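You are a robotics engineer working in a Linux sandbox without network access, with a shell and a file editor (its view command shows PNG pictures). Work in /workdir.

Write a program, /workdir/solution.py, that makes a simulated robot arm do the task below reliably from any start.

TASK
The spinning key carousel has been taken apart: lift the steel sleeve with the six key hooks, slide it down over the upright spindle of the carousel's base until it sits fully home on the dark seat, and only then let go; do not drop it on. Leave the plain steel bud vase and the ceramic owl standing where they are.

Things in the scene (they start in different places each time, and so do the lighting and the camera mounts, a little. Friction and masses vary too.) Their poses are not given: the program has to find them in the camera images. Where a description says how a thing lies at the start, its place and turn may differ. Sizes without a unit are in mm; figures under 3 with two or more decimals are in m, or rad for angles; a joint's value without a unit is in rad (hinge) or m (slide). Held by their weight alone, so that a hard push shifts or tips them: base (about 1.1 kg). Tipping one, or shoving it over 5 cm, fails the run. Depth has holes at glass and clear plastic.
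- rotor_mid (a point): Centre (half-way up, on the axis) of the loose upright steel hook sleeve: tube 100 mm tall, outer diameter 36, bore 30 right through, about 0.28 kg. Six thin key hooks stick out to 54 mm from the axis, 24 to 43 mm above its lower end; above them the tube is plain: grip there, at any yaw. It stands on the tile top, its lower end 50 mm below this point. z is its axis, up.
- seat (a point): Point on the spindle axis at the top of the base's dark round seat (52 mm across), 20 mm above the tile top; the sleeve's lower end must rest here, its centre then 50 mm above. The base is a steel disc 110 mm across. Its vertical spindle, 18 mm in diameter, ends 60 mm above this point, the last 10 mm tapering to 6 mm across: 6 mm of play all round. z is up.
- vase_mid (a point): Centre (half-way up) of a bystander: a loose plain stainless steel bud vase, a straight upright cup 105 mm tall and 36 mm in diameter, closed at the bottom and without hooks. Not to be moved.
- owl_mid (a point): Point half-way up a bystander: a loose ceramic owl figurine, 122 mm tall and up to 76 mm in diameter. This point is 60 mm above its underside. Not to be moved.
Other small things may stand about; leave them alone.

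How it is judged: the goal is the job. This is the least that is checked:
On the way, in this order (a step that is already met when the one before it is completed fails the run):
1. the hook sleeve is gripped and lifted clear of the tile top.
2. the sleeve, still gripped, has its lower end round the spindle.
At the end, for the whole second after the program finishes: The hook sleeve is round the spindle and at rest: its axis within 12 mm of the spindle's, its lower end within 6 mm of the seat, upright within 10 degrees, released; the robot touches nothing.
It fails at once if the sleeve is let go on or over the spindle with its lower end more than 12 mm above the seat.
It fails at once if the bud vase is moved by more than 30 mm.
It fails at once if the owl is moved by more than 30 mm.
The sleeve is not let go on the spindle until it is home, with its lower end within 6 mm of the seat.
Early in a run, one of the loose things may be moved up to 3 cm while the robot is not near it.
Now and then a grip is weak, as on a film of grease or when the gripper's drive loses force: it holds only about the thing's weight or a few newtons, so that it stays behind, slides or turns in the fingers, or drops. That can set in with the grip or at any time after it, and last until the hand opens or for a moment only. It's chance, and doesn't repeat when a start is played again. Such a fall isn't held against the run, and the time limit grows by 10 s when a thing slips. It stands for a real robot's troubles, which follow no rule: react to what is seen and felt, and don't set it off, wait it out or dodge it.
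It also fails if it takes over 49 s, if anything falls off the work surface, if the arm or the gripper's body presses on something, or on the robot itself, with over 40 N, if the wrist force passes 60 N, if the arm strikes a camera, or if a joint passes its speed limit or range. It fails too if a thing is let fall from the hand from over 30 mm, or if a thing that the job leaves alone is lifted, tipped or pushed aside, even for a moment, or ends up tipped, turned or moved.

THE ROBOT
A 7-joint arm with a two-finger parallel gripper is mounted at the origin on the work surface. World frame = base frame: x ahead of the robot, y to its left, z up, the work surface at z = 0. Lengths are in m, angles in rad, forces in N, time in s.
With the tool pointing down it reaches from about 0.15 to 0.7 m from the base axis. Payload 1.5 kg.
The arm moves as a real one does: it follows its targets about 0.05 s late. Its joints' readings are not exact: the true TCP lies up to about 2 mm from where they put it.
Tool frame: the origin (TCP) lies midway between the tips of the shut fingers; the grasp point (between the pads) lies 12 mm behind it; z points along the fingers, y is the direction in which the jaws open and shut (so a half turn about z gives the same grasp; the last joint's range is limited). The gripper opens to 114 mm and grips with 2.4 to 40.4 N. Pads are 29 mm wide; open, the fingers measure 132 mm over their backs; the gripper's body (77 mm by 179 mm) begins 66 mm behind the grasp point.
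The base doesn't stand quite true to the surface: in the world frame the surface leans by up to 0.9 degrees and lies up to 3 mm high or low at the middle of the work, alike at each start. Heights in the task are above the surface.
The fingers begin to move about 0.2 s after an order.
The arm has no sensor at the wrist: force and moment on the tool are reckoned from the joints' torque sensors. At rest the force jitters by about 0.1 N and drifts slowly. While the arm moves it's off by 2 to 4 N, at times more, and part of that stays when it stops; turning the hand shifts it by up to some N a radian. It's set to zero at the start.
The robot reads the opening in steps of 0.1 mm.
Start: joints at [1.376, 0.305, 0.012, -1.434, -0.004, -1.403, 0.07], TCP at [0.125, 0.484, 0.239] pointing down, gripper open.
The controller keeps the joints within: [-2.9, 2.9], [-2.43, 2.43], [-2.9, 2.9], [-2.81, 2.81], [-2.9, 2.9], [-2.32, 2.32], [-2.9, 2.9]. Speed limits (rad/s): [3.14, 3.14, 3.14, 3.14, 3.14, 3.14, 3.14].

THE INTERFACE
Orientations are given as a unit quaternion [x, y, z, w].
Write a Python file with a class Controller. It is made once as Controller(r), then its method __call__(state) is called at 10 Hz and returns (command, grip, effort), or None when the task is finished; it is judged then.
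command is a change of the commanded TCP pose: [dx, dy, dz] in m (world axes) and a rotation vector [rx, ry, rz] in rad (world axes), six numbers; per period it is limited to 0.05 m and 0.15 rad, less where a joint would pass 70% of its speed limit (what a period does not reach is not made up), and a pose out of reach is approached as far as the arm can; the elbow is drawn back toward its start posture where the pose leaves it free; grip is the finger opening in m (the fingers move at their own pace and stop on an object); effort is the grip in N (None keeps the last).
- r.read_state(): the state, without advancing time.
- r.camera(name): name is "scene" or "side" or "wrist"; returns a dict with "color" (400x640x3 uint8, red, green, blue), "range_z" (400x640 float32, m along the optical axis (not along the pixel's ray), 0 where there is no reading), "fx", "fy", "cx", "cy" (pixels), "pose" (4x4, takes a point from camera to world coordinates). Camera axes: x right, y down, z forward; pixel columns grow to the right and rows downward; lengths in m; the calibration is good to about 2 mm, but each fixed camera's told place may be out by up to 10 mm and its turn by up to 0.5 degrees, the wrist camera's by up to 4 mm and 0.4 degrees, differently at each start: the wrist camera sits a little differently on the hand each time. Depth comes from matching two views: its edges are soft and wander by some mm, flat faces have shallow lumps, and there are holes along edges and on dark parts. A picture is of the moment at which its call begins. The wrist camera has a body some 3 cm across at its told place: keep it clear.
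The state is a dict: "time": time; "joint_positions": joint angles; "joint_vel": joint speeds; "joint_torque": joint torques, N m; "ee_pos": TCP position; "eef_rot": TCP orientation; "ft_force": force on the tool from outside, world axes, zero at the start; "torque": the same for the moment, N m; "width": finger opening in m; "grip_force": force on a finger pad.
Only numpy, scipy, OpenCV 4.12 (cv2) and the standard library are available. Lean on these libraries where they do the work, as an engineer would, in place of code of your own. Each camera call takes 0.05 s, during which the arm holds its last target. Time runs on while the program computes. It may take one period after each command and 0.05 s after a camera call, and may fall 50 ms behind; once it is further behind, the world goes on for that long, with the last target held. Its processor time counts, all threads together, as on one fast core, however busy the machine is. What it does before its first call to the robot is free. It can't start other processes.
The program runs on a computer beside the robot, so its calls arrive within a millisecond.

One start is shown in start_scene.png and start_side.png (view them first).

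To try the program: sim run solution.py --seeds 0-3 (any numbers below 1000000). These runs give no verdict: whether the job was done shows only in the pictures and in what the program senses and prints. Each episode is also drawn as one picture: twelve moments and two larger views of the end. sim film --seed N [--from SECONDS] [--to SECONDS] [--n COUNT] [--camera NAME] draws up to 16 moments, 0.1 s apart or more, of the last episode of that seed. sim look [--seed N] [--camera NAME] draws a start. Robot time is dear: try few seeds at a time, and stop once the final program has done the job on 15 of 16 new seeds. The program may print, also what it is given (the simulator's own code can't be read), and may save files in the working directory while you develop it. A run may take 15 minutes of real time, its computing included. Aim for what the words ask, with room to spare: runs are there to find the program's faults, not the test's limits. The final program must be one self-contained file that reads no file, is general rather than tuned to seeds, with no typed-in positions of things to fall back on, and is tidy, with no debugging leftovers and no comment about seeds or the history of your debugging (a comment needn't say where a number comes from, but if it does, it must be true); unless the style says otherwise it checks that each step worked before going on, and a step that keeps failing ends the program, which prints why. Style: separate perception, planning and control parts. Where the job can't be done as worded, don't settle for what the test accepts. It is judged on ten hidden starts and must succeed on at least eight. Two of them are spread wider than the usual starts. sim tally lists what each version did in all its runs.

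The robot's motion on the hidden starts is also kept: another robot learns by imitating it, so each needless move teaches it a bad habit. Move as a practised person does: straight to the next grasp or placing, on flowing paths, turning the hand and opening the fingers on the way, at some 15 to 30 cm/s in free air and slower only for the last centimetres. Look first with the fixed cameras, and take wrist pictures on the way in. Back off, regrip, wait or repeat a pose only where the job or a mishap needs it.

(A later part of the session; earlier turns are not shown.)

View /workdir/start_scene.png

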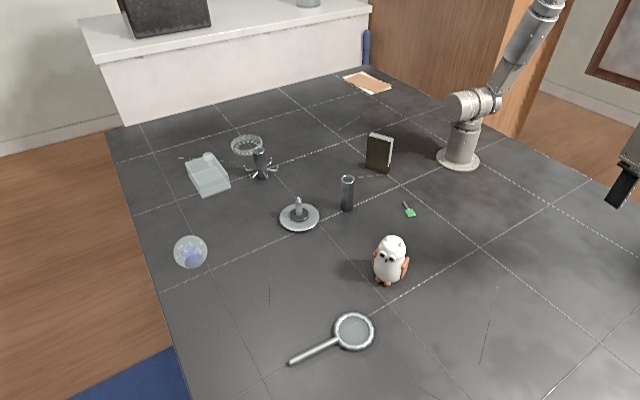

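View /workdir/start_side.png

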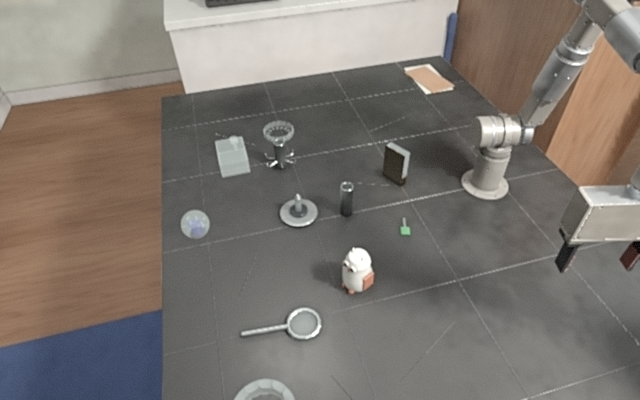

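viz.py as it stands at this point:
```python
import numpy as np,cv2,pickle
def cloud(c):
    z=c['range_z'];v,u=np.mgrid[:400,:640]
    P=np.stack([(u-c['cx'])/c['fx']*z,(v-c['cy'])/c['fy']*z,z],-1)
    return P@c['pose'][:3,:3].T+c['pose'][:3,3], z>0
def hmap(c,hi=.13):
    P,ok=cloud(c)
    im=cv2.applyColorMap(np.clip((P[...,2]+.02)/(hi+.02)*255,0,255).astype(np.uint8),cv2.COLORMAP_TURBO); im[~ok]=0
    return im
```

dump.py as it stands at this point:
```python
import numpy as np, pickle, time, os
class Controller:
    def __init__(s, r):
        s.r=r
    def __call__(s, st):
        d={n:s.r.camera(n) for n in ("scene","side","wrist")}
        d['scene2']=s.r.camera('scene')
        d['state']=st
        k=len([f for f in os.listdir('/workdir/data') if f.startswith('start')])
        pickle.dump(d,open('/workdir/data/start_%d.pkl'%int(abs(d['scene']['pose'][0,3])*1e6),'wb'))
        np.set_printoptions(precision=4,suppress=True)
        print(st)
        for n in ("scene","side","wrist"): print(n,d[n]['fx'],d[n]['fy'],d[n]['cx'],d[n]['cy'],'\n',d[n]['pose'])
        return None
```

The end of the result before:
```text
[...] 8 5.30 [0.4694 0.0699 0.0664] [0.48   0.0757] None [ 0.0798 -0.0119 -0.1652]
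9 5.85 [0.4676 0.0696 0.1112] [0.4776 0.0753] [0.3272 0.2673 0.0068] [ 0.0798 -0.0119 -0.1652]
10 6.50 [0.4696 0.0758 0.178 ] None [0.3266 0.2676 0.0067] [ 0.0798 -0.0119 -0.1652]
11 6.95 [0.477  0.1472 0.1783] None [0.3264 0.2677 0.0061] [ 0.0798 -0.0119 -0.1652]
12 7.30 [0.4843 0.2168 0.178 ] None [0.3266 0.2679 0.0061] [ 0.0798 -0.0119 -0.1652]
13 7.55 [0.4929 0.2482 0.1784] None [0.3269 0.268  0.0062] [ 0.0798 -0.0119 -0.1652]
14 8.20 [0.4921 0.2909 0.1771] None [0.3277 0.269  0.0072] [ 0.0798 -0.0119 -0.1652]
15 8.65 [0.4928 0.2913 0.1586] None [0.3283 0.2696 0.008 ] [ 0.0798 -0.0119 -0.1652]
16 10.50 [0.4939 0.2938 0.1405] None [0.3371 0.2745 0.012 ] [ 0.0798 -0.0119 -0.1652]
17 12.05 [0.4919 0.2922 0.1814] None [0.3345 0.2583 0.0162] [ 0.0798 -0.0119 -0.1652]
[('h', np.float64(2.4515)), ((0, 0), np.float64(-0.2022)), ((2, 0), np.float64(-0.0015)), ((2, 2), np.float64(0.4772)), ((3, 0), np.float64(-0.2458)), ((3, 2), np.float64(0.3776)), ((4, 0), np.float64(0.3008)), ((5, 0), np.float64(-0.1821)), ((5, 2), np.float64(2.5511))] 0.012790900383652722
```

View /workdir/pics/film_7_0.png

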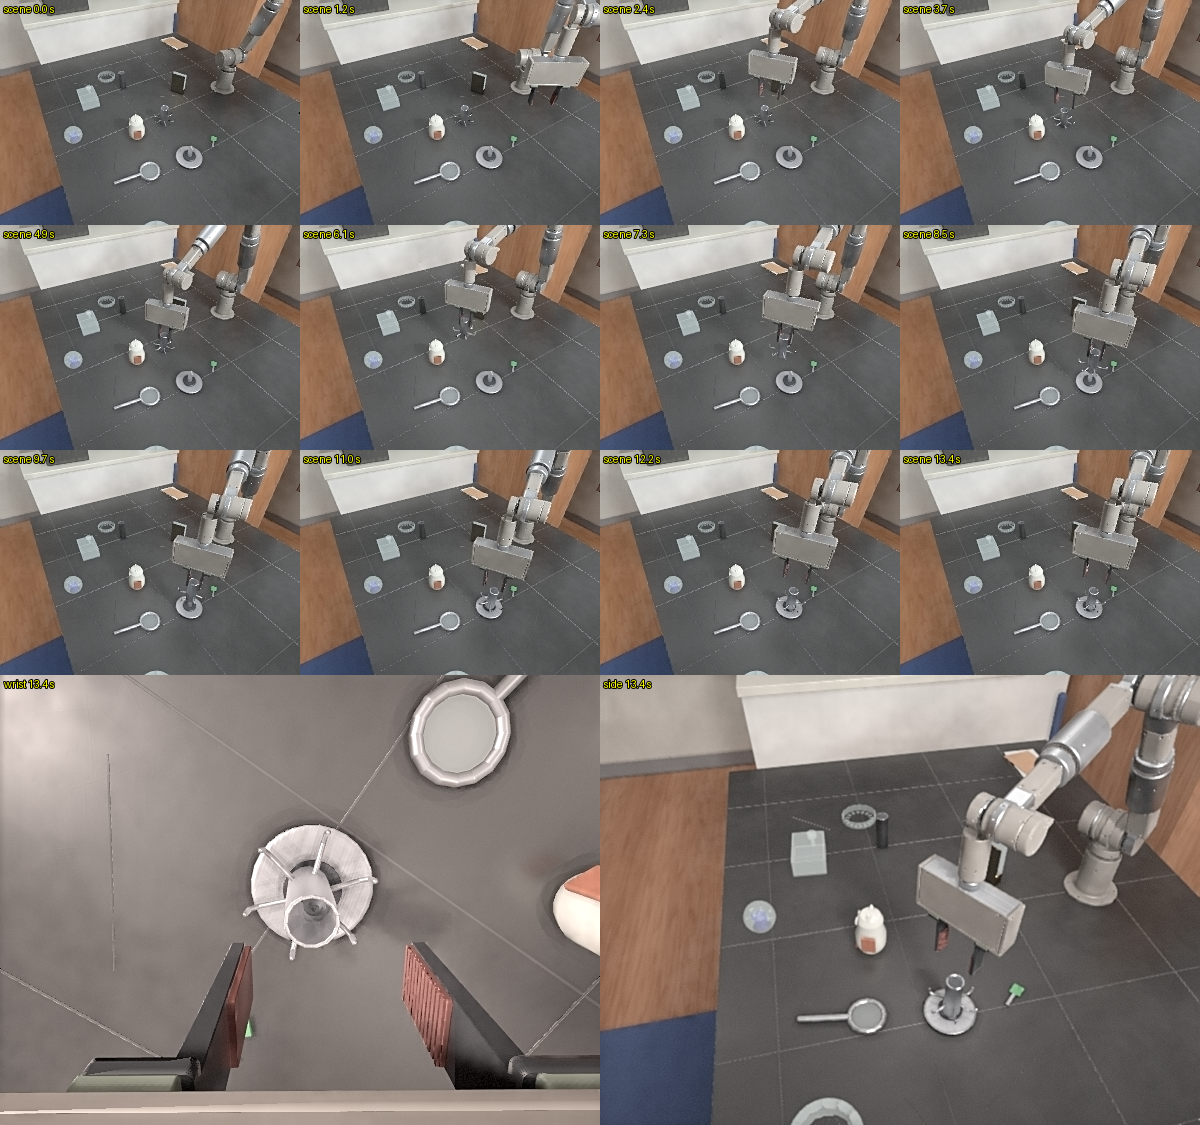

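```bash
cd /workdir; cat > t4.py <<'E'
from viz import *
from scipy.spatial.transform import Rotation as R
log,pics=pickle.load(open('data/probe.pkl','rb'))
Q=np.array([l[0]['joint_positions'] for l in log]);X=np.array([l[0]['ee_pos'] for l in log])
r=R.identity(len(Q));cols=[np.tile([0,0,1.],(len(Q),1))];names=['h']
for j,(ax,sg) in enumerate(zip('zyzyzyz',(1,1,1,-1,1,-1,1))):
    r=r*R.from_euler(ax,sg*Q[:,j])
    for k in ({0:[0,1],2:[0,1,2],3:[0,2],4:[1],5:[2]}.get(j,[])): cols.append(r.apply(np.eye(3)[k]));names.append((j,k))
A=np.stack([c.ravel() for c in cols],1);s=np.linalg.lstsq(A,X.ravel(),rcond=None)[0];print(list(zip(names,s.round(4).tolist())),(A@s-X.ravel()).std())
E
python3 t4.py
```

```text
[('h', 0.202), ((0, 0), -0.0), ((0, 1), 0.0577), ((2, 0), 0.0), ((2, 1), -0.0562), ((2, 2), 0.4384), ((3, 0), -0.0), ((3, 2), 0.3718), ((4, 1), -0.0347), ((5, 2), 0.3193)] 2.7685023457174103e-16
```

```bash
cd /workdir; cat > t5.py <<'E'
from viz import *
from scipy.spatial.transform import Rotation as R
np.set_printoptions(precision=1,suppress=True,linewidth=160)
log,pics=pickle.load(open('data/probe.pkl','rb'))
L=[(d['state'],d['wrist']) for d in [pickle.load(open(f'data/s{i}.pkl','rb')) for i in range(6)]]+pics[1:6]
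for i,(st,c) in enumerate(L):
    P,ok=cloud(c);T=R.from_quat(st['eef_rot']).inv().apply(P[ok]-st['ee_pos']);w=st['width']/2
    o=[]
    for sg in(-1,1):
        m=(abs(T[:,0])<.008)&(abs(T[:,1]*sg-w)<.008)&(T[:,2]<-.01)&(T[:,2]>-.035);y=np.median(T[m,1])-sg*w
        m=(abs(T[:,0])<.03)&(abs((T[:,1]-y)*sg-w-.004)<.003)&(T[:,2]<-.01)&(T[:,2]>-.035)
        x=np.median(T[m,0])
        m=(abs(T[:,0]-x+.012)<.012)&(abs((T[:,1]-y)*sg-w)<.002)&(T[:,2]<.01)&(T[:,2]>-.035)
        o+=[y,x,np.percentile(T[m,2],97)]
    print(i,np.array(o)*1e3)
    if i==7:
        im=np.full((800,1800,3),255,np.uint8);m=(T[:,2]<.03)&(T[:,2]>-.12)&(abs(T[:,1])<.099)&(abs(T[:,0])<.07);T=T[m]
        im[(620+T[:,2]*5000).astype(int),(500+T[:,1]*5000).astype(int)]=0;im[(620+T[:,2]*5000).astype(int),(1400+T[:,0]*5000).astype(int)]=0
        im[620]=im[:,500]=im[:,1400]=(0,0,255);cv2.imwrite('a.png',im)
E
python3 t5.py
```

View /workdir/a.png

```text
0 [ 0.9 11.9 -5.9  0.6 12.1 -5.9]
1 [-3.1 12.5 -5.  -3.4 12.8 -5.8]
2 [ 0.3 11.5 -4.6 -0.2 11.4 -5.6]
3 [-0.3 14.4 -4.8 -0.5 14.6 -6.7]
4 [-0.3 15.  -2.  -0.7 15.6 -2.5]
5 [ 0.8 17.  -4.3  0.5 16.7 -3.3]
6 [ 1.3 12.1 -4.   1.1 12.  -4.8]
7 [ 1.2 11.9 -4.3  0.9 12.  -5.3]
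8 [ 1.3 11.9 -2.7  0.9 12.  -4.6]
9 [ 1.2 12.2 -5.5  1.  11.9 -5.3]
10 [ 1.3 12.1 -5.   0.9 11.9 -4.7]
```

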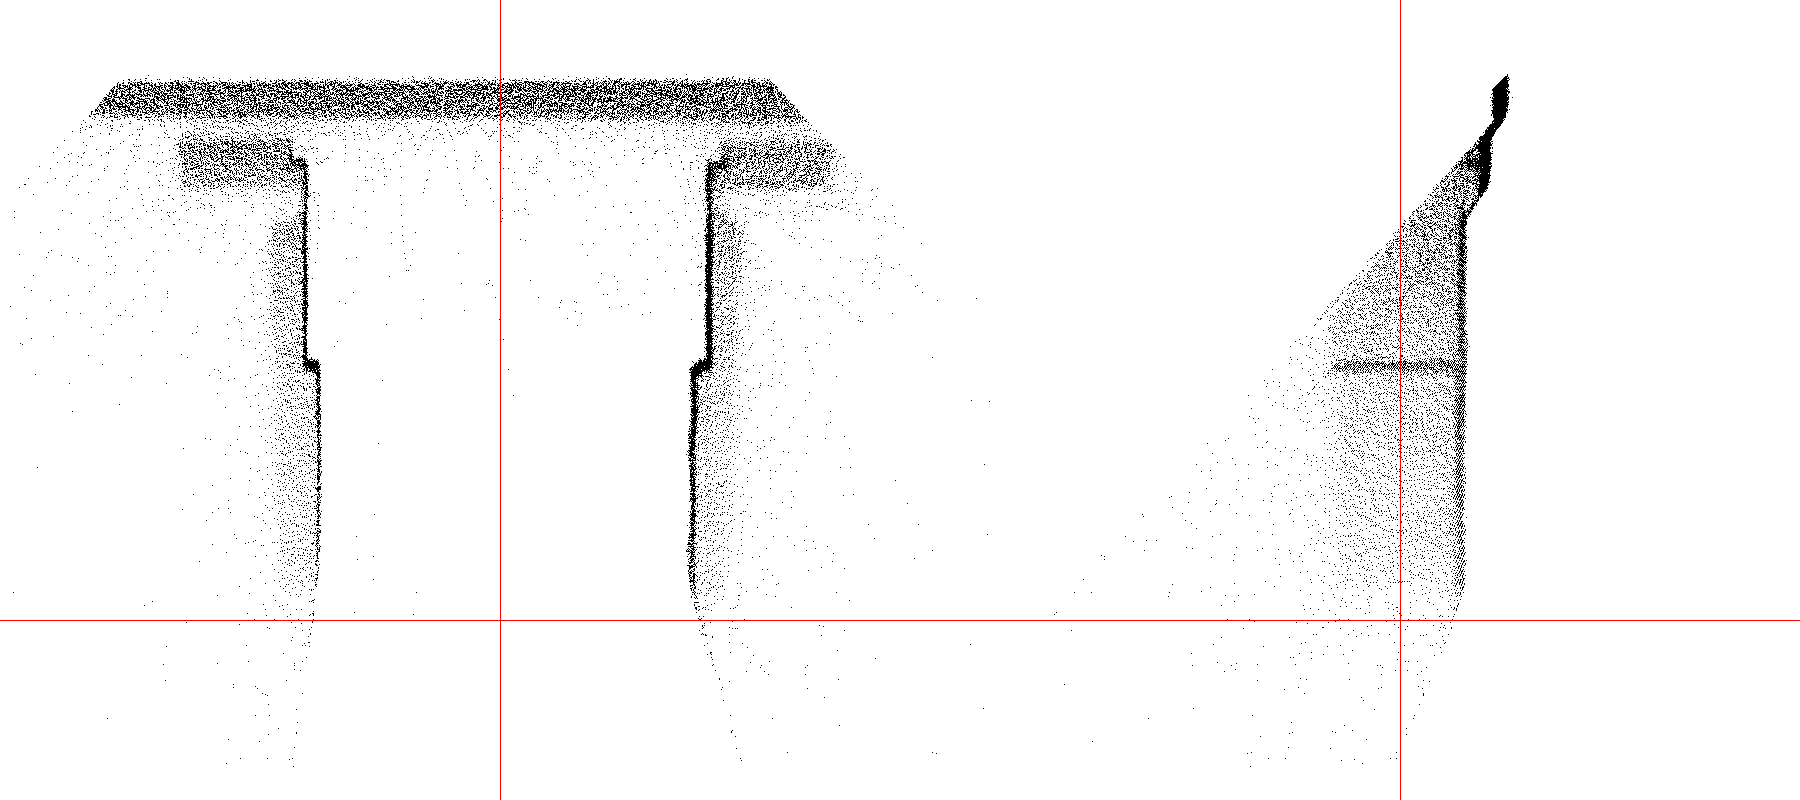

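```bash
cd /workdir; cat > solution.py <<'E'
"""Slide the key carousel's hook sleeve over the spindle of its base.

Perception turns depth pictures into poses, planning turns poses into smooth
strokes, control plays the strokes and watches the senses.  Units: m, rad, N, s.
"""
from dataclasses import dataclass

import cv2
import numpy as np
from scipy import ndimage
from scipy.optimize import least_squares
from scipy.spatial import cKDTree
from scipy.spatial.transform import Rotation

# The parts
SLEEVE_LENGTH = 0.100
SLEEVE_DIAMETER = 0.036
WALL_RADIUS = 0.0165        # middle of the tube's wall
HOOK_REACH = 0.054
DISC_RADIUS, DISC_HEIGHT = 0.055, 0.012
SEAT_RADIUS, SEAT_HEIGHT = 0.026, 0.020
SPINDLE_RADIUS, TIP_HEIGHT = 0.009, 0.080
BASE_OUTLINE = np.array([   # (radius, height), from the tip out onto the tiles
    (0.0, TIP_HEIGHT), (0.003, TIP_HEIGHT), (SPINDLE_RADIUS, TIP_HEIGHT - 0.010),
    (SPINDLE_RADIUS, SEAT_HEIGHT), (SEAT_RADIUS, SEAT_HEIGHT), (SEAT_RADIUS, DISC_HEIGHT),
    (DISC_RADIUS, DISC_HEIGHT), (DISC_RADIUS, 0.0), (0.2, 0.0)])

# The robot
PERIOD = 0.1
WORK_RADII = (0.13, 0.78)
PAD_HALF_WIDTH = 0.0145
BODY_SETBACK = 0.078        # from the TCP to the gripper's body
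BODY_HALF_SIZE = np.array([0.039, 0.090])

# The handling
OPENING = 0.080
GRIP_EFFORT = 35.0
GRIP_LEVEL = 0.058          # finger tips above the sleeve's lower end
FREE_SPEED = 0.30
ACCELERATION = 0.8
CLEARANCE = 0.025

Z = np.array([0.0, 0.0, 1.0])


def unit(v):
    return v / np.maximum(np.linalg.norm(v, axis=-1, keepdims=True), 1e-12)


def angle_between(a, b):
    return np.arccos(np.clip(a @ b, -1.0, 1.0))


def wrap(angle):
    return (angle + np.pi) % (2 * np.pi) - np.pi


def bearing(v):
    return np.arctan2(v[1], v[0])


def turn_onto(a, b):
    """The shortest rotation that takes direction a onto direction b."""
    return Rotation.align_vectors([b], [a])[0]


def ground_distance(points, place):
    return np.hypot(points[..., 0] - place[0], points[..., 1] - place[1])


@dataclass
class Pose:
    pos: np.ndarray
    rot: Rotation

    def inverse(self):
        return Pose(-self.rot.inv().apply(self.pos), self.rot.inv())


@dataclass
class Tube:
    foot: np.ndarray        # centre of the lower end
    axis: np.ndarray        # from the lower end to the upper

    def at(self, level):
        return self.foot + level * self.axis

    def moved(self, pose):
        return Tube(pose.pos + pose.rot.apply(self.foot), pose.rot.apply(self.axis))

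    def cylindrical(self, points):
        """Radius, angle and level of points about this tube."""
        local = (points - self.foot) @ turn_onto(Z, self.axis).as_matrix()
        return np.hypot(local[:, 0], local[:, 1]), bearing(local.T), local[:, 2]


# --------------------------------------------------------------------------
# Perception
# --------------------------------------------------------------------------

def thinned(points, count):
    if len(points) <= count:
        return points
    return points[np.linspace(0, len(points) - 1, count).astype(int)]


class Surface:
    """The tile top, as a plane fitted to the points of one picture."""

    def __init__(self, points):
        points = thinned(points[np.abs(points[:, 2]) < 0.035], 3000)
        self.coeffs = np.zeros(3)
        if len(points) < 100:
            return
        design = np.c_[points[:, :2], np.ones(len(points))]
        self.coeffs[2] = np.median(points[:, 2])
        for band in (0.010, 0.005, 0.003, 0.003):
            near = np.abs(self.height(points)) < band
            self.coeffs = np.linalg.lstsq(design[near], points[near, 2], rcond=None)[0]

    @property
    def up(self):
        return unit(np.r_[-self.coeffs[:2], 1.0])

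    def height(self, points):
        return points[..., 2] - points[..., :2] @ self.coeffs[:2] - self.coeffs[2]

    def point(self, place, height=0.0):
        return np.r_[place[:2], place[:2] @ self.coeffs[:2] + self.coeffs[2] + height]


class View:
    """One depth picture as world points, with their heights above the tiles.

    Of a wrist picture (`hand` and `width` given) the gripper's own points are
    left out, after they have served to correct the camera's place on the hand.
    """

    def __init__(self, picture, stride=1, hand=None, width=None, mount_error=None):
        depth = picture["range_z"][::stride, ::stride]
        rows, cols = np.indices(depth.shape, dtype=np.float32) * stride
        camera = np.asarray(picture["pose"])
        rays = np.dstack([(cols - picture["cx"]) / picture["fx"] * depth,
                          (rows - picture["cy"]) / picture["fy"] * depth, depth])
        points = cv2.transform(rays, camera[:3])
        pitch = depth * (stride / picture["fx"])
        relief = cv2.morphologyEx(depth, cv2.MORPH_GRADIENT, np.ones((3, 3), np.uint8))
        reach = ground_distance(points, (0.0, 0.0))
        keep = (depth > 0) & (reach > WORK_RADII[0]) & (reach < WORK_RADII[1] + 0.07)
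        points, pitch, relief = points[keep].astype(float), pitch[keep], relief[keep]

        self.mount_error = mount_error
        if hand is not None:
            local = (points - hand.pos) @ hand.rot.as_matrix()
            if mount_error is None:
                self.mount_error = measure_mount_error(local, width)
            keep = ~on_gripper(local - self.mount_error, width)
            points = points[keep] - hand.rot.apply(self.mount_error)
            pitch, relief = pitch[keep], relief[keep]

        self.eye = camera[:3, 3]
        self.points = points
        self.area = pitch ** 2                  # what each pixel covers
        self.solid = relief < 10 * pitch        # not smeared across an edge
        self.surface = Surface(points)
        self.heights = self.surface.height(points)


def measure_mount_error(local, width):
    """How far the open fingers are seen from where they are, in the tool frame."""
    x, y, _ = local[(local[:, 2] > -0.035) & (local[:, 2] < -0.010)].T
    off_pad = y - np.sign(y) * width / 2
    pads = (np.abs(x) < 0.008) & (np.abs(off_pad) < 0.008)
    if pads.sum() < 20:
        return np.zeros(3)
    dy = np.median(off_pad[pads])
    flanks = (np.abs(x - PAD_HALF_WIDTH) < 0.008) & (np.abs(np.abs(y - dy) - width / 2 - 0.004) < 0.003)
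    dx = np.median(x[flanks]) - PAD_HALF_WIDTH if flanks.sum() >= 20 else 0.0
    return np.array([dx, dy, 0.0])


def on_gripper(local, width):
    x, y, z = local.T
    fingers = (np.abs(x) < 0.020) & (np.abs(np.abs(y) - width / 2 - 0.006) < 0.009) & (z < 0.005)
    return fingers | (z < 0.008 - BODY_SETBACK)


def fit_tube(points, guess, may_tilt):
    """Fit the tube's wall to points; returns the tube and the points on it."""
    across = turn_onto(Z, guess.axis).as_matrix()[:, :2]
    middle = guess.at(0.7 * SLEEVE_LENGTH)

    def line(x):
        return middle + across @ x[:2], unit(guess.axis + across @ x[2:] * 20) if may_tilt else guess.axis

    def misfit(x, some):
        centre, axis = line(x)
        offset = some - centre
        return np.linalg.norm(offset - np.outer(offset @ axis, axis), axis=1) - WALL_RADIUS

    x = np.zeros(4 if may_tilt else 2)
    for scale in (0.004, 0.0015):
        x = least_squares(misfit, x, args=(thinned(points, 400),), loss="cauchy", f_scale=scale,
                          x_scale=0.005, ftol=1e-3, max_nfev=15).x
    centre, axis = line(x)
    wall = points[np.abs(misfit(x, points)) < 0.0035]
    top = np.percentile((wall - centre) @ axis, 98) if len(wall) else 0.0
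    return Tube(centre + (top - SLEEVE_LENGTH) * axis, axis), wall


def hook_area(view, tube):
    """Area seen to stick out from the tube in a sixfold pattern, at the hooks' level."""
    near = (ground_distance(view.points, tube.at(0.03)) < 0.07) & (view.heights > 0.006)
    radius, angle, level = tube.cylindrical(view.points[near])
    hooks = (radius > 0.026) & (radius < HOOK_REACH + 0.008) & (level > 0.006) & (level < 0.048)
    return abs(np.sum(view.area[near][hooks] * np.exp(6j * angle[hooks])))


class Grid:
    """A top-down raster about a place, for matching round things."""
    CELL = 0.004

    def __init__(self, centre, half_size):
        self.corner = np.asarray(centre[:2]) - half_size
        self.size = int(2 * half_size / self.CELL)

    def ring_share(self, points, inner, outer):
        """For each cell, the share of a ring about it that the points cover."""
        cells = np.floor((points[:, :2] - self.corner) / self.CELL).astype(int)
        cells = cells[((cells >= 0) & (cells < self.size)).all(axis=1)]
        covered = np.zeros((self.size, self.size), np.float32)
        covered[cells[:, 0], cells[:, 1]] = 1.0
        n = int(outer / self.CELL) + 1
        radius = np.hypot(*np.mgrid[-n:n + 1, -n:n + 1]) * self.CELL
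        ring = ((radius >= inner) & (radius <= outer)).astype(np.float32)
        return cv2.filter2D(covered, -1, ring / ring.sum(), borderType=cv2.BORDER_CONSTANT)

    def peaks(self, score, least):
        """Places of the score's local maxima, best first."""
        cells = np.argwhere((score == ndimage.maximum_filter(score, 21)) & (score > least))
        cells = cells[np.argsort(-score[cells[:, 0], cells[:, 1]])]
        return self.corner + (cells + 0.5) * self.CELL


def find_standing_tubes(view, centre, reach):
    """Upright tubes of the sleeve's size within reach of a place: sleeve or vase."""
    near = (view.heights > 0.055) & (view.heights < 0.2) & (ground_distance(view.points, centre) < reach + 0.05)
    points, heights = view.points[near], view.heights[near]
    grid = Grid(centre, reach)
    upper = points[heights > 0.075]
    score = (grid.ring_share(upper, 0.012, 0.020) - grid.ring_share(upper, 0.025, 0.036)
             - grid.ring_share(points[heights > 0.111], 0.0, 0.020))
    tubes = []
    for place in grid.peaks(score, 0.15)[:5]:
        around = points[ground_distance(points, place) < 0.032]
        if len(around) < 25:
            continue
        tube, wall = fit_tube(around, Tube(view.surface.point(place), view.surface.up), may_tilt=False)
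        if len(wall) > 0.55 * len(around) and -0.014 < view.surface.height(tube.foot) < 0.010:
            tubes.append(Tube(view.surface.point(tube.foot), tube.axis))
    return tubes


def follow_tube(view, guess):
    """The sleeve's pose where it is roughly known, though it may have slid along itself."""
    points = view.points[(ground_distance(view.points, guess.at(0.05)) < 0.10) & (view.heights > 0.006)]
    radius, _, level = guess.cylindrical(points)
    points = points[(radius < 0.030) & (level > -0.05) & (level < SLEEVE_LENGTH + 0.03)]
    if len(points) < 100:
        return None
    tube, wall = fit_tube(points, guess, may_tilt=True)
    return tube if len(wall) > max(100, 0.3 * len(points)) else None


def outline_distance(radius, height):
    """Distance from points, given about the spindle's axis, to the base's outline."""
    start, span = BASE_OUTLINE[:-1], np.diff(BASE_OUTLINE, axis=0)
    offset = np.c_[radius, height][:, None] - start
    share = np.clip((offset * span).sum(axis=2) / (span ** 2).sum(axis=1), 0.0, 1.0)
    return np.linalg.norm(offset - share[..., None] * span, axis=2).min(axis=1)


def find_seat(view, centre, reach, least_match):
    """The seat's centre within reach of a place, or None if too little of the base shows."""
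    near = (ground_distance(view.points, centre) < reach + 0.09) & (view.heights < TIP_HEIGHT + 0.006)
    points, heights = view.points[near], view.heights[near]
    tiles = points[heights < 0.005]
    disc = points[np.abs(heights - DISC_HEIGHT) < 0.004]
    seat = points[np.abs(heights - SEAT_HEIGHT) < 0.004]
    grid = Grid(centre, reach + 0.08)
    score = (grid.ring_share(disc, 0.030, 0.053) - grid.ring_share(disc, 0.060, 0.076)
             - grid.ring_share(disc, 0.0, 0.021) - grid.ring_share(tiles, 0.0, 0.051)
             + 0.5 * grid.ring_share(seat, 0.011, 0.025) - grid.ring_share(seat, 0.033, 0.053)
             + 0.1 * grid.ring_share(points[heights > 0.04], 0.0, 0.010))
    places = grid.peaks(score, least_match)
    if not len(places):
        return None
    around = thinned(np.c_[points[:, :2], heights][ground_distance(points, places[0]) < 0.068], 1200)
    fit = least_squares(lambda x: outline_distance(ground_distance(around, places[0] + x), around[:, 2]),
                        np.zeros(2), loss="cauchy", f_scale=0.003, x_scale=0.004, ftol=1e-4, max_nfev=10)
    return view.surface.point(places[0] + fit.x, SEAT_HEIGHT)


class Perception:
    """What is known of the scene, and the looks that keep it up to date."""

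    def __init__(self, robot):
        self.robot = robot
        self.mount_error = None
        self.surface = None
        self.up = Z
        self.seat = None
        self.tubes = []         # standing tubes, the likeliest sleeve first
        self.clutter = None     # (x, y, height) of all that stands on the tiles

    def survey(self):
        """Find everything roughly, with the fixed cameras."""
        views = [View(self.robot.camera(name)) for name in ("scene", "side")]
        self.surface = views[0].surface
        self.surface.coeffs = np.mean([view.surface.coeffs for view in views], axis=0)
        self.up = self.surface.up

    def wrist_view(self):
        state = self.robot.read_state()
        view = View(self.robot.camera("wrist"), 2, tool_pose(state), state["width"], self.mount_error)
        self.mount_error, self.surface = view.mount_error, view.surface
        return view


def tool_pose(state):
    return Pose(np.array(state["ee_pos"]), Rotation.from_quat(state["eef_rot"]))
E
cat > t6.py <<'E'
import os;os.environ['OMP_NUM_THREADS']='1'
from solution import *
import pickle,time,glob
cv2.setNumThreads(1)
np.set_printoptions(precision=4,suppress=True,linewidth=160)
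for i in range(6):
    d=pickle.load(open(f'data/s{i}.pkl','rb'))
    for n in('scene','side'):
        t=time.time();v=View(d[n]);t1=time.time();T=find_standing_tubes(v,(0,0),.78);t2=time.time();s=find_seat(v,(0,0),.78,.15);t3=time.time()
        print(i,n,[(t.foot[:2],int(hook_area(v,t)*1e6)) for t in T],s,np.diff([t,t1,t2,t3]))
log,pics=pickle.load(open('data/probe.pkl','rb'));me=None
for i,(st,c) in enumerate(pics):
    t=time.time();h=tool_pose(st);v=View(c,2,h,st['width'],me);me=v.mount_error;t1=time.time()
    T=find_standing_tubes(v,(.466,.069),.06);t2=time.time();s=find_seat(v,(.49,.29),.05,.25);t3=time.time()
    f=follow_tube(v,Tube(np.array([0,0,.065]),-Z).moved(h))
    print(i,[(t.foot[:2],int(hook_area(v,t)*1e6)) for t in T],s,f and f.moved(h.inverse()),np.diff([t,t1,t2,t3,time.time()]))
E
python3 t6.py
```

```text
0 scene [(array([0.4632, 0.0691]), 166), (array([ 0.5062, -0.302 ]), 64)] [0.4844 0.2902 0.0239] [0.0175 0.0225 0.0508]
0 side [(array([0.4675, 0.0676]), 377), (array([ 0.5126, -0.3035]), 208)] [0.4865 0.2903 0.0101] [0.0093 0.0266 0.0482]
1 scene [(array([0.5084, 0.2078]), 138), (array([ 0.6462, -0.1496]), 172)] [0.5525 0.0772 0.0103] [0.0079 0.023  0.0517]
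1 side [(array([0.5026, 0.2059]), 75), (array([ 0.6395, -0.1536]), 231)] [0.5487 0.0747 0.0166] [0.0066 0.0254 0.0492]
2 scene [(array([0.6115, 0.0277]), 56), (array([ 0.4548, -0.2334]), 117)] [0.5914 0.251  0.009 ] [0.0061 0.0229 0.0524]
2 side [(array([0.6243, 0.0274]), 116), (array([ 0.4727, -0.2379]), 248)] [0.6081 0.2493 0.0093] [0.006  0.0245 0.0491]
3 scene [(array([0.6173, 0.0225]), 205), (array([ 0.4892, -0.2228]), 100)] [0.4    0.3146 0.0109] [0.0064 0.0246 0.0514]
3 side [(array([0.6175, 0.0219]), 398), (array([ 0.4925, -0.2199]), 175)] [0.3995 0.3151 0.0173] [0.0063 0.0256 0.049 ]
4 scene [(array([ 0.5106, -0.251 ]), 99), (array([ 0.6628, -0.0612]), 176)] [ 0.5509 -0.0713  0.0259] [0.007  0.0228 0.0509]
4 side [(array([ 0.6672, -0.0675]), 215), (array([ 0.5185, -0.2611]), 201)] [ 0.5528 -0.0758  0.0104] [0.0065 0.0229 0.0502]
5 scene [(array([0.4282, 0.303 ]), 215), (array([ 0.4659, -0.0019]), 138)] [ 0.4145 -0.1569  0.0277] [0.0078 0.0215 0.0473]
5 side [(array([0.4238, 0.3048]), 292), (array([ 0.4619, -0.0021]), 54)] [ 0.413  -0.1549  0.0198] [0.0063 0.0243 0.0505]
0 [] [0.4896 0.2894 0.016 ] None [0.0069 0.0018 0.0117 0.0006]
1 [(array([0.4651, 0.0675]), 537)] [0.4886 0.291  0.0165] None [0.0047 0.0034 0.0114 0.0012]
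2 [(array([0.4651, 0.0685]), 626)] [0.488  0.292  0.0172] None [0.0059 0.0038 0.0144 0.0011]
3 [(array([0.4659, 0.0687]), 814)] [0.4879 0.2925 0.018 ] None [0.0045 0.0036 0.0145 0.0011]
4 [(array([0.4669, 0.069 ]), 796)] [0.4881 0.293  0.0185] Tube(foot=array([0.0013, 0.0045, 0.1728]), axis=array([ 0.0012, -0.0037, -1.    ])) [0.0045 0.0035 0.013  0.0041]
5 [(array([0.4668, 0.0688]), 763)] [0.4883 0.2927 0.0185] Tube(foot=array([-0.0029, -0.0029,  0.1702]), axis=array([ 0.0067,  0.0279, -0.9996])) [0.0044 0.0035 0.0146 0.0043]
6 [(array([0.4767, 0.0816]), 736)] [0.4886 0.2925 0.0186] Tube(foot=array([ 0.0119, -0.0052,  0.122 ]), axis=array([ 0.0133, -0.0059, -0.9999])) [0.0045 0.0038 0.0132 0.0049]
7 [(array([0.4774, 0.0812]), 611)] [0.4892 0.292  0.0186] Tube(foot=array([ 0.0131, -0.0044,  0.0654]), axis=array([ 0.0145, -0.005 , -0.9999])) [0.0044 0.0038 0.0148 0.0054]
8 [(array([0.4804, 0.0771]), 533)] [0.4888 0.292  0.0187] Tube(foot=array([ 0.0128, -0.0011,  0.0642]), axis=array([ 0.0207,  0.0148, -0.9997])) [0.0047 0.0038 0.0134 0.0051]
9 [] [0.4879 0.2925 0.0186] Tube(foot=array([ 0.0127, -0.001 ,  0.0641]), axis=array([ 0.0215,  0.0119, -0.9997])) [0.0055 0.0017 0.0146 0.0045]
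10 [] [0.4882 0.2927 0.0184] Tube(foot=array([ 0.0127, -0.0007,  0.0641]), axis=array([ 0.0233,  0.0083, -0.9997])) [0.0047 0.0016 0.0132 0.0045]
11 [] [0.4881 0.2923 0.0182] Tube(foot=array([ 0.013 , -0.0008,  0.0641]), axis=array([ 0.0198,  0.0092, -0.9998])) [0.0046 0.0016 0.0152 0.0045]
12 [] [0.4878 0.292  0.018 ] Tube(foot=array([ 0.0127, -0.0009,  0.0643]), axis=array([ 0.0216,  0.0095, -0.9997])) [0.0054 0.0013 0.0115 0.0045]
13 [] [0.4879 0.2915 0.018 ] Tube(foot=array([ 0.0126, -0.0009,  0.0642]), axis=array([ 0.0237,  0.0122, -0.9996])) [0.0044 0.0014 0.0134 0.0044]
14 [] [0.4884 0.2912 0.0179] Tube(foot=array([ 0.0126, -0.0012,  0.0643]), axis=array([ 0.0243,  0.0156, -0.9996])) [0.0046 0.0014 0.0148 0.0043]
15 [] [0.4879 0.2912 0.018 ] Tube(foot=array([ 0.0128, -0.0006,  0.0643]), axis=array([ 0.022 ,  0.0082, -0.9997])) [0.0046 0.0014 0.0149 0.0045]
16 [] [0.4889 0.2907 0.018 ] Tube(foot=array([ 0.0095, -0.0011,  0.064 ]), axis=array([ 0.0654,  0.0139, -0.9978])) [0.0057 0.0013 0.0153 0.0044]
17 [] [0.4884 0.2918 0.0179] Tube(foot=array([ 0.0021, -0.0073,  0.1639]), axis=array([-0.0003,  0.0157, -0.9999])) [0.0046 0.0014 0.0136 0.0042]
```

```bash
cd /workdir; python3 - <<'E'
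s=open('solution.py').read()
a=s.index('def hook_area');b=s.index('class Grid')
s=s[:a]+'''def hook_area(view, tube):
    """Area seen to stick out from the tube in a sixfold pattern, at the hooks' level."""
    near = (ground_distance(view.points, tube.at(0.03)) < 0.075) & (view.heights > 0.006)
    points = view.points[near]
    radius, angle, level = tube.cylindrical(points)
    sight = unit(tube.foot - view.eye)
    sideways = unit(np.cross(sight, tube.axis))
    smear = ((np.abs((points - tube.foot) @ sideways) < 0.025)
             & ((points - tube.foot) @ np.cross(tube.axis, sideways) > 0))
    hooks = (radius > 0.026) & (radius < HOOK_REACH + 0.010) & (level > 0.006) & (level < 0.048) & ~smear
    return abs(np.sum(view.area[near][hooks] * np.exp(6j * angle[hooks])))


'''+s[b:]
open('solution.py','w').write(s)
E
rm data/start_* 2>/dev/null; sed -i '/print/d' dump.py; sim run dump.py --seeds 6-19 | tail -1; i=6; for f in $(ls -tr data/start_*); do mv $f data/s$i.pkl; i=$((i+1)); done
cat > t7.py <<'E'
from solution import *
import pickle,time,glob
np.set_printoptions(precision=3,suppress=True,linewidth=160)
ims=[]
for i in range(20):
    d=pickle.load(open(f'data/s{i}.pkl','rb'))
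    for n in('scene','side'):
        v=View(d[n]);T=find_standing_tubes(v,(0,0),.78);s=find_seat(v,(0,0),.78,.15)
        T.sort(key=lambda t:t.foot[1])
        print(i,n,[(t.foot[:2],int(hook_area(v,t)*1e6),int(1e3*np.percentile(v.heights[(ground_distance(v.points,t.foot)<.022)&(v.heights>.06)],90))) for t in T],s)
        if n=='scene':
            c=d[n];im=c['color'][...,::-1].copy()
            def pr(p):
                q=np.linalg.inv(c['pose'])@np.r_[p,1];return int(q[0]/q[2]*c['fx']+c['cx']),int(q[1]/q[2]*c['fy']+c['cy'])
            for t in T: cv2.putText(im,str(int(hook_area(v,t)*1e6)),pr(t.foot-[0,0,.05]),0,.4,(0,255,255))
            if s is not None: cv2.circle(im,pr(s),3,(0,0,255),-1)
            ims.append(cv2.resize(im[100:330,190:490],None,fx=1.3,fy=1.3))
cv2.imwrite('a.png',np.vstack([np.hstack(ims[k:k+5]) for k in range(0,20,5)]))
E
python3 t7.py
```

View /workdir/a.png

```text
14 run
0 scene [(array([ 0.506, -0.302]), 38, 98), (array([0.463, 0.069]), 138, 94)] [0.484 0.29  0.024]
0 side [(array([ 0.513, -0.304]), 0, 97), (array([0.468, 0.068]), 251, 89)] [0.486 0.29  0.01 ]
1 scene [(array([ 0.646, -0.15 ]), 139, 91), (array([0.508, 0.208]), 0, 97)] [0.553 0.077 0.01 ]
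1 side [(array([ 0.64 , -0.154]), 226, 93), (array([0.503, 0.206]), 33, 92)] [0.549 0.075 0.017]
2 scene [(array([ 0.455, -0.233]), 0, 94), (array([0.611, 0.028]), 62, 92)] [0.591 0.251 0.009]
2 side [(array([ 0.473, -0.238]), 13, 95), (array([0.624, 0.027]), 286, 88)] [0.608 0.249 0.009]
3 scene [(array([ 0.489, -0.223]), 0, 97), (array([0.617, 0.022]), 241, 93)] [0.4   0.315 0.011]
3 side [(array([ 0.493, -0.22 ]), 64, 95), (array([0.617, 0.022]), 362, 91)] [0.399 0.315 0.017]
4 scene [(array([ 0.511, -0.251]), 35, 97), (array([ 0.663, -0.061]), 59, 93)] [ 0.551 -0.071  0.026]
4 side [(array([ 0.519, -0.261]), 90, 95), (array([ 0.667, -0.067]), 248, 91)] [ 0.553 -0.076  0.01 ]
5 scene [(array([ 0.466, -0.002]), 8, 96), (array([0.428, 0.303]), 146, 92)] [ 0.415 -0.157  0.028]
5 side [(array([ 0.462, -0.002]), 0, 96), (array([0.424, 0.305]), 162, 89)] [ 0.413 -0.155  0.02 ]
6 scene [(array([ 0.482, -0.243]), 0, 97), (array([0.527, 0.283]), 227, 93)] [0.526 0.106 0.016]
6 side [(array([ 0.473, -0.257]), 31, 96), (array([0.517, 0.275]), 226, 89)] [0.514 0.095 0.021]
7 scene [(array([ 0.474, -0.224]), 167, 99), (array([0.659, 0.2  ]), 344, 93)] [ 0.637 -0.082  0.021]
7 side [(array([ 0.466, -0.215]), 103, 99), (array([0.655, 0.205]), 80, 90)] [ 0.628 -0.075  0.023]
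8 scene [(array([ 0.49 , -0.182]), 90, 99), (array([0.411, 0.192]), 216, 92)] [0.509 0.049 0.018]
8 side [(array([ 0.501, -0.182]), 53, 94), (array([0.416, 0.19 ]), 47, 92)] [0.516 0.048 0.008]
9 scene [(array([0.452, 0.062]), 7, 98), (array([0.408, 0.245]), 108, 92)] [0.693 0.058 0.016]
9 side [(array([0.465, 0.057]), 43, 95), (array([0.415, 0.241]), 322, 90)] [0.707 0.059 0.019]
10 scene [(array([ 0.501, -0.271]), 0, 100), (array([ 0.518, -0.057]), 337, 91)] [0.588 0.062 0.015]
10 side [(array([ 0.506, -0.27 ]), 91, 96), (array([ 0.522, -0.055]), 333, 91)] [0.589 0.063 0.024]
11 scene [(array([ 0.562, -0.033]), 110, 93), (array([ 0.469, -0.005]), 123, 99)] [0.474 0.255 0.016]
11 side [(array([ 0.56, -0.03]), 129, 90), (array([ 0.463, -0.002]), 97, 95)] [0.473 0.257 0.016]
12 scene [(array([ 0.711, -0.   ]), 13, 97), (array([0.52 , 0.235]), 56, 95)] [0.588 0.082 0.018]
12 side [(array([0.708, 0.004]), 26, 95), (array([0.518, 0.237]), 216, 88)] [0.591 0.082 0.024]
13 scene [(array([ 0.541, -0.073]), 160, 91), (array([0.443, 0.232]), 0, 97)] [0.665 0.052 0.017]
13 side [(array([-0.743, -0.296]), 588, 99), (array([-0.744, -0.296]), 564, 99), (array([ 0.552, -0.069]), 345, 92), (array([0.455, 0.23 ]), 3, 96), (array([0.455, 0.23 ]), 3, 96)] [0.678 0.054 0.02 ]
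14 scene [(array([ 0.457, -0.034]), 0, 97), (array([0.611, 0.077]), 110, 92)] [0.588 0.306 0.013]
14 side [(array([ 0.466, -0.044]), 26, 98), (array([0.619, 0.065]), 123, 91)] [0.594 0.296 0.014]
15 scene [(array([ 0.677, -0.096]), 153, 93), (array([ 0.501, -0.031]), 0, 98)] [ 0.472 -0.16   0.024]
15 side [(array([ 0.667, -0.105]), 88, 95), (array([ 0.486, -0.039]), 62, 97)] [ 0.461 -0.169  0.027]
16 scene [(array([0.431, 0.033]), 333, 94), (array([0.671, 0.043]), 93, 97)] [0.595 0.112 0.009]
16 side [(array([0.434, 0.038]), 357, 89), (array([0.676, 0.045]), 148, 96)] [0.596 0.118 0.015]
17 scene [(array([ 0.589, -0.127]), 464, 95), (array([ 0.589, -0.127]), 465, 95), (array([ 0.446, -0.022]), 22, 96)] [0.517 0.086 0.007]
17 side [(array([ 0.598, -0.145]), 277, 91), (array([ 0.453, -0.046]), 67, 96)] [0.526 0.067 0.018]
18 scene [(array([ 0.56, -0.12]), 106, 93), (array([0.683, 0.002]), 14, 95)] [0.507 0.078 0.01 ]
18 side [(array([ 0.563, -0.117]), 301, 89), (array([0.689, 0.006]), 0, 96)] [0.507 0.079 0.011]
19 scene [(array([ 0.517, -0.224]), 0, 96), (array([0.676, 0.038]), 131, 94)] [0.542 0.039 0.02 ]
19 side [(array([ 0.528, -0.227]), 30, 95), (array([ 0.528, -0.227]), 30, 95), (array([0.694, 0.032]), 160, 91)] [0.558 0.033 0.018]
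```

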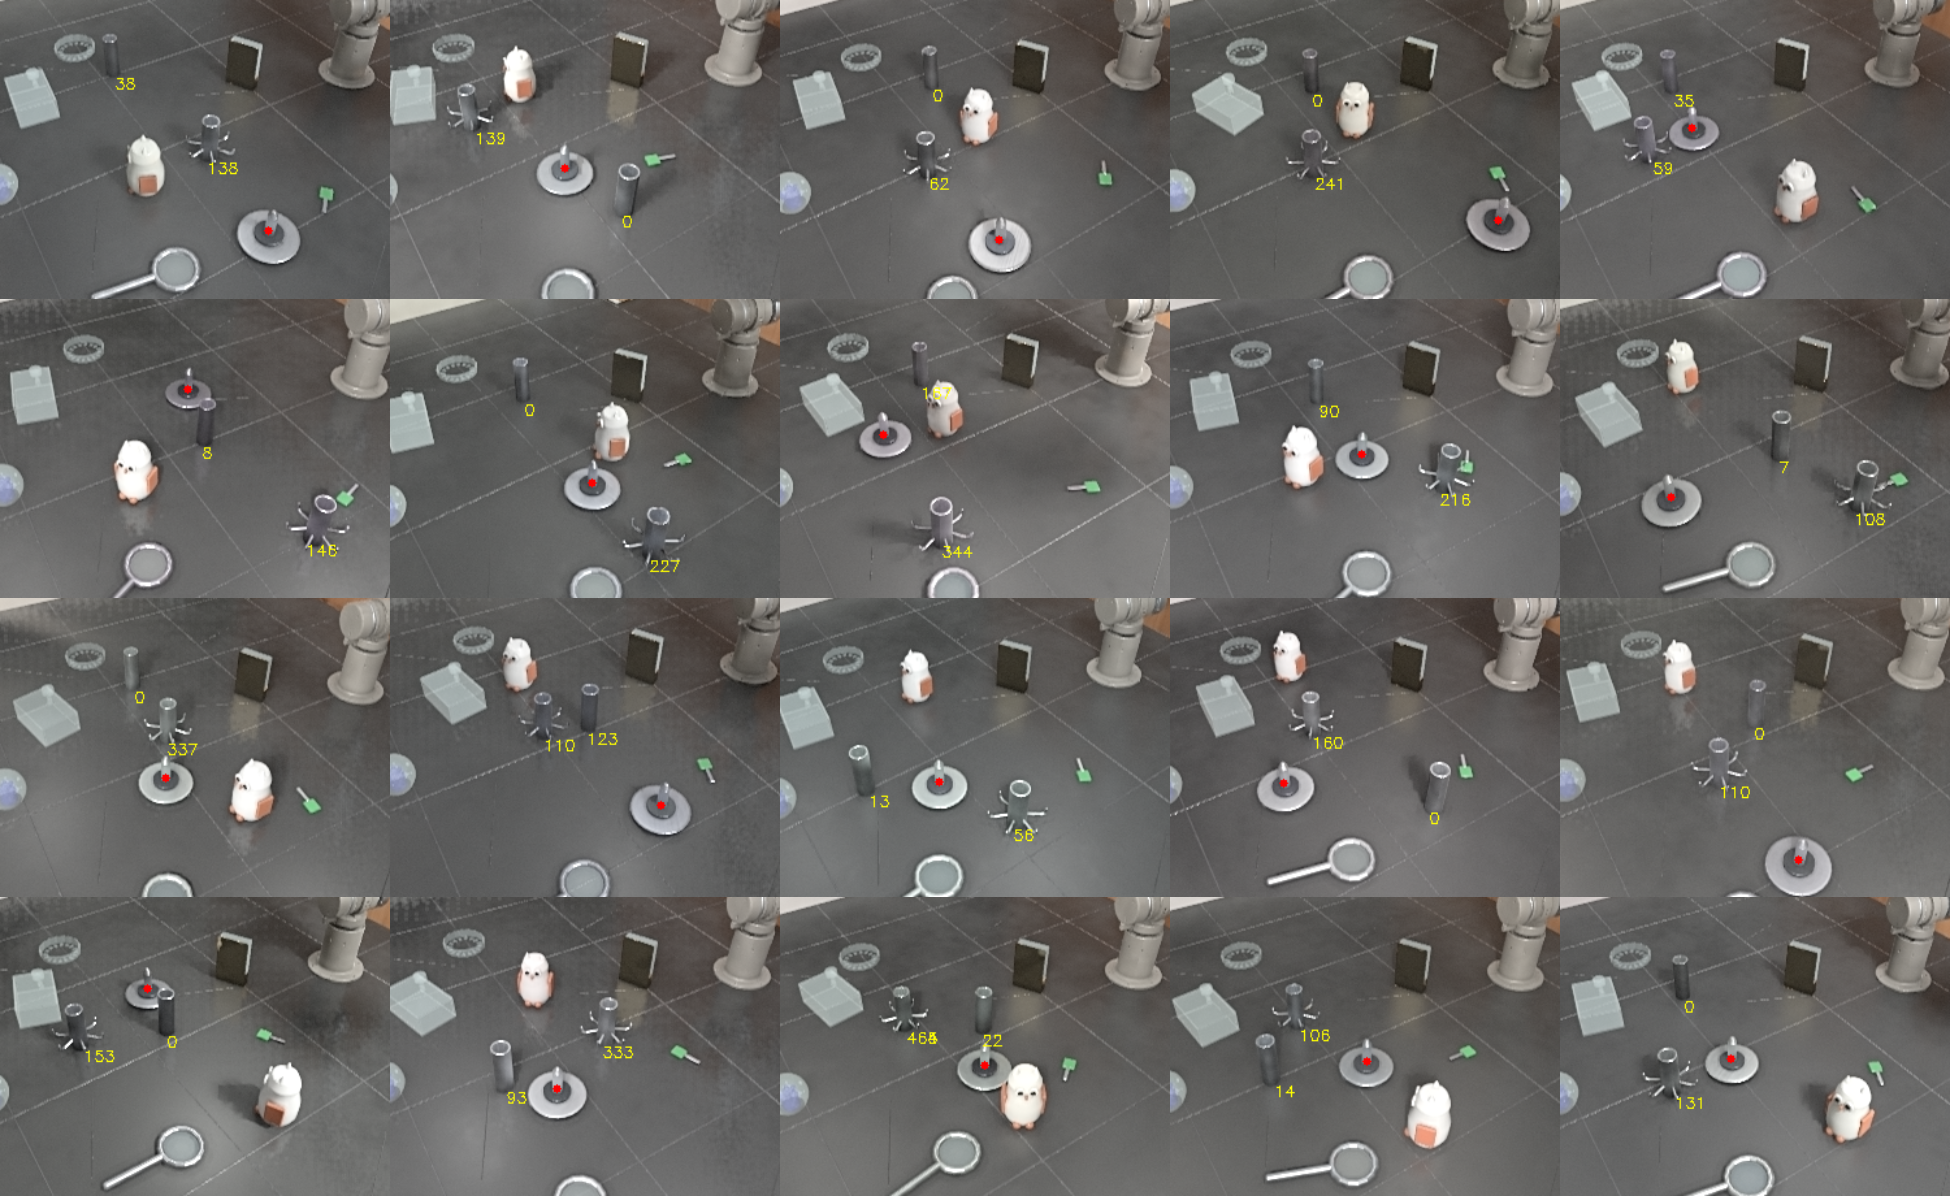

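```bash
cd /workdir; ls data | wc -l; cat > t8.py <<'E'
from solution import *
from viz import cloud
import pickle
np.set_printoptions(precision=2,suppress=True,linewidth=200)
H=np.array([(.028,.029),(.033,.028),(.038,.027),(.043,.027),(.048,.030),(.050,.035),(.051,.040)])
def sc(c,v,t):
    P,ok=cloud(c);h=np.where(ok,v.surface.height(P),0).astype(np.float32)
    g=cv2.cvtColor(c['color'],cv2.COLOR_RGB2GRAY);k=np.ones((7,7),np.uint8)
    a=np.radians(np.arange(0,360,3))[:,None]
    L=np.stack([H[:,0]*np.cos(a),H[:,0]*np.sin(a),H[:,1]+0*a],-1)+t.foot
    q=(L-c['pose'][:3,3])@c['pose'][:3,:3];u=(q[...,0]/q[...,2]*c['fx']+c['cx']).astype(np.float32);w=(q[...,1]/q[...,2]*c['fy']+c['cy']).astype(np.float32)
    o=[]
    A=np.clip(cv2.remap(cv2.morphologyEx(h,cv2.MORPH_TOPHAT,k),u,w,1)/.01,0,1)
    B=np.clip(cv2.remap(cv2.morphologyEx(g,cv2.MORPH_TOPHAT,k),u,w,1)/40.,0,1)
    for S in(A,B,(A+B)/2):
        o.append(np.sort(S.mean(1).reshape(6,-1),0)[1:5].mean(0).max())
    return np.array(o)
for i in range(20):
    d=pickle.load(open(f'data/s{i}.pkl','rb'));o=[]
    for n in('scene','side'):
        v=View(d[n]);T=find_standing_tubes(v,(0,0),.78);T.sort(key=lambda t:t.foot[1])
        o.append(' '.join(str(sc(d[n],v,t)) for t in T if t.foot[0]>0))
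    print(i,' | '.join(o))
E
python3 t8.py
```

```text
21
0 [0.34 0.19 0.27] [0.95 0.83 0.89] | [0.33 0.15 0.24] [0.85 0.83 0.83]
1 [0.75 0.68 0.71] [0.24 0.09 0.16] | [0.82 0.87 0.85] [0.32 0.1  0.2 ]
2 [0.25 0.2  0.22] [0.94 0.87 0.91] | [0.35 0.27 0.3 ] [0.82 0.7  0.7 ]
3 [0.3  0.14 0.22] [0.87 0.79 0.83] | [0.32 0.16 0.22] [0.8  0.95 0.84]
4 [0.34 0.19 0.22] [0.86 0.86 0.87] | [0.42 0.19 0.28] [0.81 0.89 0.85]
5 [0.23 0.14 0.19] [0.89 0.73 0.81] | [0.35 0.15 0.24] [0.95 0.87 0.89]
6 [0.4  0.22 0.3 ] [0.89 0.76 0.83] | [0.41 0.14 0.28] [0.91 0.78 0.83]
7 [0.34 0.14 0.23] [0.93 0.82 0.83] | [0.38 0.11 0.24] [0.95 0.78 0.85]
8 [0.27 0.19 0.25] [0.88 0.84 0.86] | [0.4  0.17 0.28] [0.85 0.85 0.87]
9 [0.23 0.11 0.17] [0.99 0.66 0.81] | [0.36 0.11 0.23] [0.91 0.63 0.75]
10 [0.34 0.13 0.23] [0.73 0.96 0.84] | [0.37 0.17 0.25] [0.78 0.94 0.86]
11 [0.71 0.81 0.74] [0.27 0.18 0.21] | [0.89 0.82 0.82] [0.41 0.14 0.27]
12 [0.28 0.1  0.18] [0.88 0.85 0.83] | [0.28 0.12 0.19] [0.86 0.83 0.82]
13 [0.72 0.95 0.82] [0.23 0.08 0.15] | [0.69 0.77 0.71] [0.36 0.08 0.2 ] [0.36 0.08 0.2 ]
14 [0.23 0.12 0.16] [0.71 0.97 0.85] | [0.33 0.11 0.21] [0.93 0.96 0.93]
15 [0.78 0.86 0.81] [0.26 0.11 0.18] | [0.7  0.87 0.75] [0.41 0.1  0.23]
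16 [0.59 0.83 0.73] [0.23 0.12 0.16] | [0.84 0.87 0.82] [0.31 0.13 0.21]
17 [0.8  0.88 0.85] [0.81 0.87 0.86] [0.19 0.1  0.13] | [0.67 0.8  0.74] [0.38 0.07 0.22]
18 [0.67 0.83 0.73] [0.24 0.15 0.17] | [0.8  0.89 0.81] [0.31 0.14 0.21]
19 [0.22 0.21 0.2 ] [0.85 0.7  0.76] | [0.34 0.15 0.23] [0.34 0.15 0.23] [0.94 0.9  0.91]
```

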